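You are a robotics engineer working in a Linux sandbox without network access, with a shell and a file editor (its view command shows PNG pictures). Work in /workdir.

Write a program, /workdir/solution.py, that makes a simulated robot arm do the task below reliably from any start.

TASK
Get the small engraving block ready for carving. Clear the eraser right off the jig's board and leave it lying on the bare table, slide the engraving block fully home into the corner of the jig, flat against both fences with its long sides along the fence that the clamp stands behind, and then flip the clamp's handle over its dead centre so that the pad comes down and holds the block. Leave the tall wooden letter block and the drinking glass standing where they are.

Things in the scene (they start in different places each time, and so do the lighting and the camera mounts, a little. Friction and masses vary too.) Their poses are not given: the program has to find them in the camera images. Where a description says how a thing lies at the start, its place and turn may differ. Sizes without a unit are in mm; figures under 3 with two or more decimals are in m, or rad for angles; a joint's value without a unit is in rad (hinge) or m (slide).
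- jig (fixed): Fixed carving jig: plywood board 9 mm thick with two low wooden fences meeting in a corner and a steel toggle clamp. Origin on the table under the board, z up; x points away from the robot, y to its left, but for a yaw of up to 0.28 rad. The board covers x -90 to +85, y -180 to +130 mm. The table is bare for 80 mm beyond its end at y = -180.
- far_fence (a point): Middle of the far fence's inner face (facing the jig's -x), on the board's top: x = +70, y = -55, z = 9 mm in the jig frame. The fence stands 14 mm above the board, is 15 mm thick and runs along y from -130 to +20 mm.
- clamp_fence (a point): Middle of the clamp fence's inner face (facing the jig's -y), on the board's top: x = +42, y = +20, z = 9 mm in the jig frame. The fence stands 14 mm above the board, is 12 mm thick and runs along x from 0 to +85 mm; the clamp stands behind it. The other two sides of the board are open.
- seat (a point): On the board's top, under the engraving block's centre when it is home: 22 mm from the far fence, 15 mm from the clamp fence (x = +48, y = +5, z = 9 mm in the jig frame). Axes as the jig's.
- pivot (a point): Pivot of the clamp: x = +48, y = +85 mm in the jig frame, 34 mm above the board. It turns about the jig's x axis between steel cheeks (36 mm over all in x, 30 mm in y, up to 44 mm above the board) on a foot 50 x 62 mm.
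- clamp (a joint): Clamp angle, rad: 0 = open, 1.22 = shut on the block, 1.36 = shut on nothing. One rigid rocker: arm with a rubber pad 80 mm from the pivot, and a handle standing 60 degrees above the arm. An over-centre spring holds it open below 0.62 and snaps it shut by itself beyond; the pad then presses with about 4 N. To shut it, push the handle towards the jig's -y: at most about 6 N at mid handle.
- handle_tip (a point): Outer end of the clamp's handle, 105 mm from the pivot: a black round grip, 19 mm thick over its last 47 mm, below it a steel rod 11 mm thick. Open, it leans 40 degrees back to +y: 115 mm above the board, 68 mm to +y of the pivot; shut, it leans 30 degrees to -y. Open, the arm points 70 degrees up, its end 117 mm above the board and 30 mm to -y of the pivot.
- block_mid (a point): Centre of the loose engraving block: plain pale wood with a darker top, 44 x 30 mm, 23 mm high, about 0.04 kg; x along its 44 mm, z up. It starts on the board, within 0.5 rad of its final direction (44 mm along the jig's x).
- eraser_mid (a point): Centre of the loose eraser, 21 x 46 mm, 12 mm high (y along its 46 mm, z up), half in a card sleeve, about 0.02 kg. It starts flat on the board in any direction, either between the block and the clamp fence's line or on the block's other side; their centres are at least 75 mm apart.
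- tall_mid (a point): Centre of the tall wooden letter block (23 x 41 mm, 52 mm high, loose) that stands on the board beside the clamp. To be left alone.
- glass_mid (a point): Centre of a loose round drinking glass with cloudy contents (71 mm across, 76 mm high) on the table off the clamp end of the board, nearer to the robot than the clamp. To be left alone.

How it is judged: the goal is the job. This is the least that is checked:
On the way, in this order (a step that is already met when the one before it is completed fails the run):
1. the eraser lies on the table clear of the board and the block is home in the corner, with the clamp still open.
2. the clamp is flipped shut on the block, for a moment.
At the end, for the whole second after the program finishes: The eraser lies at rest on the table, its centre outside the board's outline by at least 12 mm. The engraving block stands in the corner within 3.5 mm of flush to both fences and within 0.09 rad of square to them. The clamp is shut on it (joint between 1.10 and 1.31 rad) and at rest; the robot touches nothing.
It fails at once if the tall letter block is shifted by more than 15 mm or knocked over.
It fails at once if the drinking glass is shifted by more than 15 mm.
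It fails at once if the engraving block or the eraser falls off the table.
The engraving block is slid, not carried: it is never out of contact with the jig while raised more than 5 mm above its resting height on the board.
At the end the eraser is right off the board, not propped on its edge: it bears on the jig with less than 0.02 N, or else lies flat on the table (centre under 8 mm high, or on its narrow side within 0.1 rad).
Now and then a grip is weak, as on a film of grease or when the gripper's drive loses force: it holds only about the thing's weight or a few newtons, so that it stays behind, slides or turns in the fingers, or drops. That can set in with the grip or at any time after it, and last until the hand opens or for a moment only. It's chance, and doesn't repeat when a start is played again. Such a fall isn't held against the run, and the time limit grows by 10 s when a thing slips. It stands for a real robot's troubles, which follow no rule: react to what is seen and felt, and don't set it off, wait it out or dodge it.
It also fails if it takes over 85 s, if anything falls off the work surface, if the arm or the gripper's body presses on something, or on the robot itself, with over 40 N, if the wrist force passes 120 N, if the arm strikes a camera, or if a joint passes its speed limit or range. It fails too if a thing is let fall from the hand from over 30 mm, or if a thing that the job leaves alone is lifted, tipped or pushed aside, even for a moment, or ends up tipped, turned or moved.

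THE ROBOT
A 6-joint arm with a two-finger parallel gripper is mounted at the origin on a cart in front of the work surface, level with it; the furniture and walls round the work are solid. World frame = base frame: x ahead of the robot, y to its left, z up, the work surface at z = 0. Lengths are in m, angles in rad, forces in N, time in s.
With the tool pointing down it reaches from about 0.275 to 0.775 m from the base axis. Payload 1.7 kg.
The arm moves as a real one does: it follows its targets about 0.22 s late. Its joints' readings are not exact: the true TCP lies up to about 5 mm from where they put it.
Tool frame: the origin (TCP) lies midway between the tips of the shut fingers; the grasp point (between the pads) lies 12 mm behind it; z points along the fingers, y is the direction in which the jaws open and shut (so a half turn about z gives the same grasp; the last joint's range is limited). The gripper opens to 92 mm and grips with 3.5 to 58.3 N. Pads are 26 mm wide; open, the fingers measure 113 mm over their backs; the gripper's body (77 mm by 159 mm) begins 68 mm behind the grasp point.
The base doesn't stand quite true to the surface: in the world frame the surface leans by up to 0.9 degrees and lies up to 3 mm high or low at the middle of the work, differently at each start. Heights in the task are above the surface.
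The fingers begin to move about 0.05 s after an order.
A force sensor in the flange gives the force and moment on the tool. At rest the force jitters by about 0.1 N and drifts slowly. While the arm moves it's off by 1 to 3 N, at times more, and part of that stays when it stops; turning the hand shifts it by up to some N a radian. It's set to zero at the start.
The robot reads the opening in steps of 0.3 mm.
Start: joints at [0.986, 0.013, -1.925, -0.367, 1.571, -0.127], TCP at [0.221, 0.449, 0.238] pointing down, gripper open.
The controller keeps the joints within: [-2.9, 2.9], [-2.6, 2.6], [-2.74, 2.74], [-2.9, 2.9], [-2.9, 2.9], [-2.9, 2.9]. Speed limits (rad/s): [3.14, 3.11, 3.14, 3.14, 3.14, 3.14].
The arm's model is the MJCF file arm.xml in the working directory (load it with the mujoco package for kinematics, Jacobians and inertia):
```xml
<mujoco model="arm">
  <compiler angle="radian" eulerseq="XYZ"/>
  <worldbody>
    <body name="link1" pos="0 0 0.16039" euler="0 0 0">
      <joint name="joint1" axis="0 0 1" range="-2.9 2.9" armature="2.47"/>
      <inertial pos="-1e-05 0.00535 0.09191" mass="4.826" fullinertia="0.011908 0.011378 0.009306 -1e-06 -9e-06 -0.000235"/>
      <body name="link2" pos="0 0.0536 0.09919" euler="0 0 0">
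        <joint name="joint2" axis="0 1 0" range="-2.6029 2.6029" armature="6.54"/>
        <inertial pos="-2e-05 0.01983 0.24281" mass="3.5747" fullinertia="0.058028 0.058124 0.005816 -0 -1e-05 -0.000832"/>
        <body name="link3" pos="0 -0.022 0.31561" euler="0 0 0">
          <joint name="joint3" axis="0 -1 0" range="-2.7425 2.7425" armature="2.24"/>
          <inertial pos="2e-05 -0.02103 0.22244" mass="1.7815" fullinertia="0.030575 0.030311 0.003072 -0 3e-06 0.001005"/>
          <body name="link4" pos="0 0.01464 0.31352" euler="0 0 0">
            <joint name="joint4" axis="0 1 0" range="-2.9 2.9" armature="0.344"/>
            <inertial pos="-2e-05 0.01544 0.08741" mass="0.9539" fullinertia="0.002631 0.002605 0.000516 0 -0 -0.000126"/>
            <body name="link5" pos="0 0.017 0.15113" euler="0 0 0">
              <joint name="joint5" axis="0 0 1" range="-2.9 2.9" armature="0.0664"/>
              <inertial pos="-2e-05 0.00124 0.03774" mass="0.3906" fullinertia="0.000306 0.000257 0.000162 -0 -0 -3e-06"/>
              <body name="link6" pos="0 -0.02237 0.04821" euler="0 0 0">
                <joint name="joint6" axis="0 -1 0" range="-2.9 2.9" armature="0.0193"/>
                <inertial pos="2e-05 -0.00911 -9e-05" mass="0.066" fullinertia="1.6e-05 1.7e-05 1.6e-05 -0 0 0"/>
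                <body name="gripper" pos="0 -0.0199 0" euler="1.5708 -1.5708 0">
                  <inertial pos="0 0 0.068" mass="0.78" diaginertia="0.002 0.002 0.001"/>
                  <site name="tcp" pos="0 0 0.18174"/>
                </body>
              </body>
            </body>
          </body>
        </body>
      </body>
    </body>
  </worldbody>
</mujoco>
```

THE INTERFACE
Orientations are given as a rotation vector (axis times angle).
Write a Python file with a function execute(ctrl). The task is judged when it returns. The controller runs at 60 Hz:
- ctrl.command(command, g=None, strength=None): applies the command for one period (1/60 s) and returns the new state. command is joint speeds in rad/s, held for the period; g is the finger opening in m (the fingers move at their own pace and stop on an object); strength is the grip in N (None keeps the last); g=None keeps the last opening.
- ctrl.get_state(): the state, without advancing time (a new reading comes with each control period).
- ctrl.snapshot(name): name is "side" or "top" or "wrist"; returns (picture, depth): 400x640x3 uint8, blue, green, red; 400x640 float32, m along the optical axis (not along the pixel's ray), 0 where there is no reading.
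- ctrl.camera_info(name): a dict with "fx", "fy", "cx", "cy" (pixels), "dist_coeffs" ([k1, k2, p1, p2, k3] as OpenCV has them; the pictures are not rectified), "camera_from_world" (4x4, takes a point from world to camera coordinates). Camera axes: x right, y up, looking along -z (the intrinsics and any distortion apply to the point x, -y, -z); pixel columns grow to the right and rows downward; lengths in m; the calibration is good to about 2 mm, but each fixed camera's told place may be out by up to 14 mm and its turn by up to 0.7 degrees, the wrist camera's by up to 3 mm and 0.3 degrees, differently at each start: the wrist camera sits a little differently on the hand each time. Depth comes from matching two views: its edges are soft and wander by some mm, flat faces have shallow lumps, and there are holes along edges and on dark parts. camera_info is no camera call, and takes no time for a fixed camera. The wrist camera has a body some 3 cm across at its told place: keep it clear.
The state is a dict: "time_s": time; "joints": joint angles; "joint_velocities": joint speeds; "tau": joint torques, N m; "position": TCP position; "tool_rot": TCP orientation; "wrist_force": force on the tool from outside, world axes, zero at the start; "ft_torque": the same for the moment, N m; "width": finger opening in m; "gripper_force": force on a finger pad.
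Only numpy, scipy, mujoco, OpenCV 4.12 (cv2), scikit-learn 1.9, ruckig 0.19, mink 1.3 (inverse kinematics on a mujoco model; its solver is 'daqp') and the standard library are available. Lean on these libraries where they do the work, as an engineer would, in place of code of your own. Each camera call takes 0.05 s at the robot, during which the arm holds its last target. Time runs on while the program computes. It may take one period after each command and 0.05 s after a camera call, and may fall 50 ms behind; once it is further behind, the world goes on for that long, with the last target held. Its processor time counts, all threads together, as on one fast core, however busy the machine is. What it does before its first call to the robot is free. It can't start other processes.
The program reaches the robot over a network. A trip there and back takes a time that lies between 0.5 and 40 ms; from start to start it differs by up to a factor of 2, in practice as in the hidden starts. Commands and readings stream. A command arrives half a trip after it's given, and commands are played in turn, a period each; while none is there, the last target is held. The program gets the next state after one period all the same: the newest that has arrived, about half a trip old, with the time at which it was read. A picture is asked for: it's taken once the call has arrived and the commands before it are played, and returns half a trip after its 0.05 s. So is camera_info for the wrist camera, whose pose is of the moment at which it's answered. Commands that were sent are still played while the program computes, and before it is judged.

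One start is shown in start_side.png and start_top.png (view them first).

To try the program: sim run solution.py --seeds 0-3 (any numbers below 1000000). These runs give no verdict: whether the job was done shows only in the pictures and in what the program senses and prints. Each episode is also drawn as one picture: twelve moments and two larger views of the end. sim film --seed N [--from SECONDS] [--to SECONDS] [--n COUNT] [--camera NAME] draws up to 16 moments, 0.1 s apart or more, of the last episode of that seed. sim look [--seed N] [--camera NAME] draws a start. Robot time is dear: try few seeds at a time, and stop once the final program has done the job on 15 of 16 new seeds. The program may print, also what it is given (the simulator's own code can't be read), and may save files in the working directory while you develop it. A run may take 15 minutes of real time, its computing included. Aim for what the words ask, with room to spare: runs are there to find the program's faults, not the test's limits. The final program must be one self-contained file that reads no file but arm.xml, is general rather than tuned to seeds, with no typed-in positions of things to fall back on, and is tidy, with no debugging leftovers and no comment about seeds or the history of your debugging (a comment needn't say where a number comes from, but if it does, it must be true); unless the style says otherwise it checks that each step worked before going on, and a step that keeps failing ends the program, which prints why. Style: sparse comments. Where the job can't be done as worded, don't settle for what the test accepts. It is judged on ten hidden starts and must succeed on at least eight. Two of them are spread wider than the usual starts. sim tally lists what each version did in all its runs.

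View /workdir/start_side.png

View /workdir/start_top.png

```bash
cd /workdir; ls -la; cat arm.xml; sim --help; nproc; python -V
```

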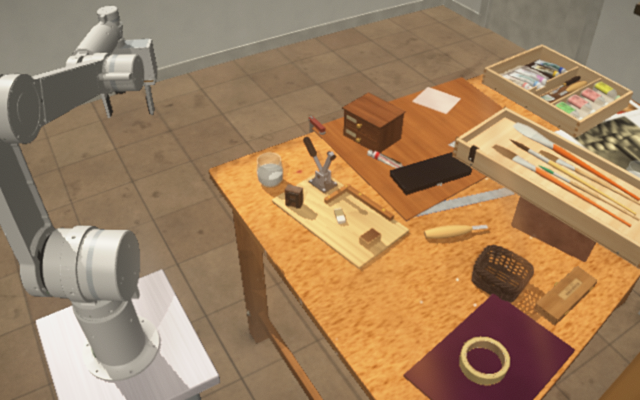

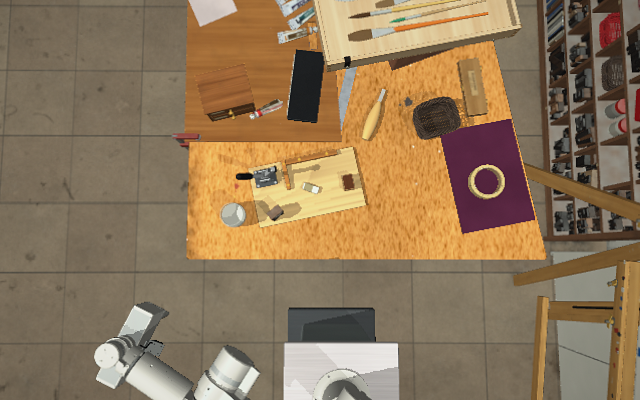

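```text
total 724
drwxr-xr-x  3 agent agent   4096 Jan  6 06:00 .
drwxr-xr-x 23 root  root    4096 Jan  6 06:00 ..
-rw-r--r--  1 agent agent   2080 Jan  1  1970 arm.xml
drwxr-xr-x  2 agent agent   4096 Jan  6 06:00 pics
-rw-r--r--  1 agent agent 372811 Jan  1  1970 start_side.png
-rw-r--r--  1 agent agent 345508 Jan  1  1970 start_top.png
<mujoco model="arm">
  <compiler angle="radian" eulerseq="XYZ"/>
  <worldbody>
    <body name="link1" pos="0 0 0.16039" euler="0 0 0">
      <joint name="joint1" axis="0 0 1" range="-2.9 2.9" armature="2.47"/>
      <inertial pos="-1e-05 0.00535 0.09191" mass="4.826" fullinertia="0.011908 0.011378 0.009306 -1e-06 -9e-06 -0.000235"/>
      <body name="link2" pos="0 0.0536 0.09919" euler="0 0 0">
        <joint name="joint2" axis="0 1 0" range="-2.6029 2.6029" armature="6.54"/>
        <inertial pos="-2e-05 0.01983 0.24281" mass="3.5747" fullinertia="0.058028 0.058124 0.005816 -0 -1e-05 -0.000832"/>
        <body name="link3" pos="0 -0.022 0.31561" euler="0 0 0">
          <joint name="joint3" axis="0 -1 0" range="-2.7425 2.7425" armature="2.24"/>
          <inertial pos="2e-05 -0.02103 0.22244" mass="1.7815" fullinertia="0.030575 0.030311 0.003072 -0 3e-06 0.001005"/>
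          <body name="link4" pos="0 0.01464 0.31352" euler="0 0 0">
            <joint name="joint4" axis="0 1 0" range="-2.9 2.9" armature="0.344"/>
            <inertial pos="-2e-05 0.01544 0.08741" mass="0.9539" fullinertia="0.002631 0.002605 0.000516 0 -0 -0.000126"/>
            <body name="link5" pos="0 0.017 0.15113" euler="0 0 0">
              <joint name="joint5" axis="0 0 1" range="-2.9 2.9" armature="0.0664"/>
              <inertial pos="-2e-05 0.00124 0.03774" mass="0.3906" fullinertia="0.000306 0.000257 0.000162 -0 -0 -3e-06"/>
              <body name="link6" pos="0 -0.02237 0.04821" euler="0 0 0">
                <joint name="joint6" axis="0 -1 0" range="-2.9 2.9" armature="0.0193"/>
                <inertial pos="2e-05 -0.00911 -9e-05" mass="0.066" fullinertia="1.6e-05 1.7e-05 1.6e-05 -0 0 0"/>
                <body name="gripper" pos="0 -0.0199 0" euler="1.5708 -1.5708 0">
                  <inertial pos="0 0 0.068" mass="0.78" diaginertia="0.002 0.002 0.001"/>
                  <site name="tcp" pos="0 0 0.18174"/>
                </body>
              </body>
            </body>
          </body>
        </body>
      </body>
    </body>
  </worldbody>
</mujoco>usage: sim [-h] {run,look,film,tally} ...

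positional arguments:
  {run,look,film,tally}

options:
  -h, --help            show this help message and exit
4
Python 3.13.15
```

```bash
cd /workdir; for c in run look film tally; do sim $c --help; done; ls pics; sim tally
```

```text
usage: sim run [-h] [--seeds SEEDS] [--film] program

positional arguments:
  program

options:
  -h, --help     show this help message and exit
  --seeds SEEDS
  --film
usage: sim look [-h] [--seed SEED] [--camera CAMERA]

options:
  -h, --help       show this help message and exit
  --seed SEED
  --camera CAMERA
usage: sim film [-h] [--seed SEED] [--from START] [--to STOP] [--n N]
                [--camera CAMERA]

options:
  -h, --help       show this help message and exit
  --seed SEED
  --from START
  --to STOP
  --n N
  --camera CAMERA
usage: sim tally [-h] [program]

positional arguments:
  program

options:
  -h, --help  show this help message and exit
no runs yet
```

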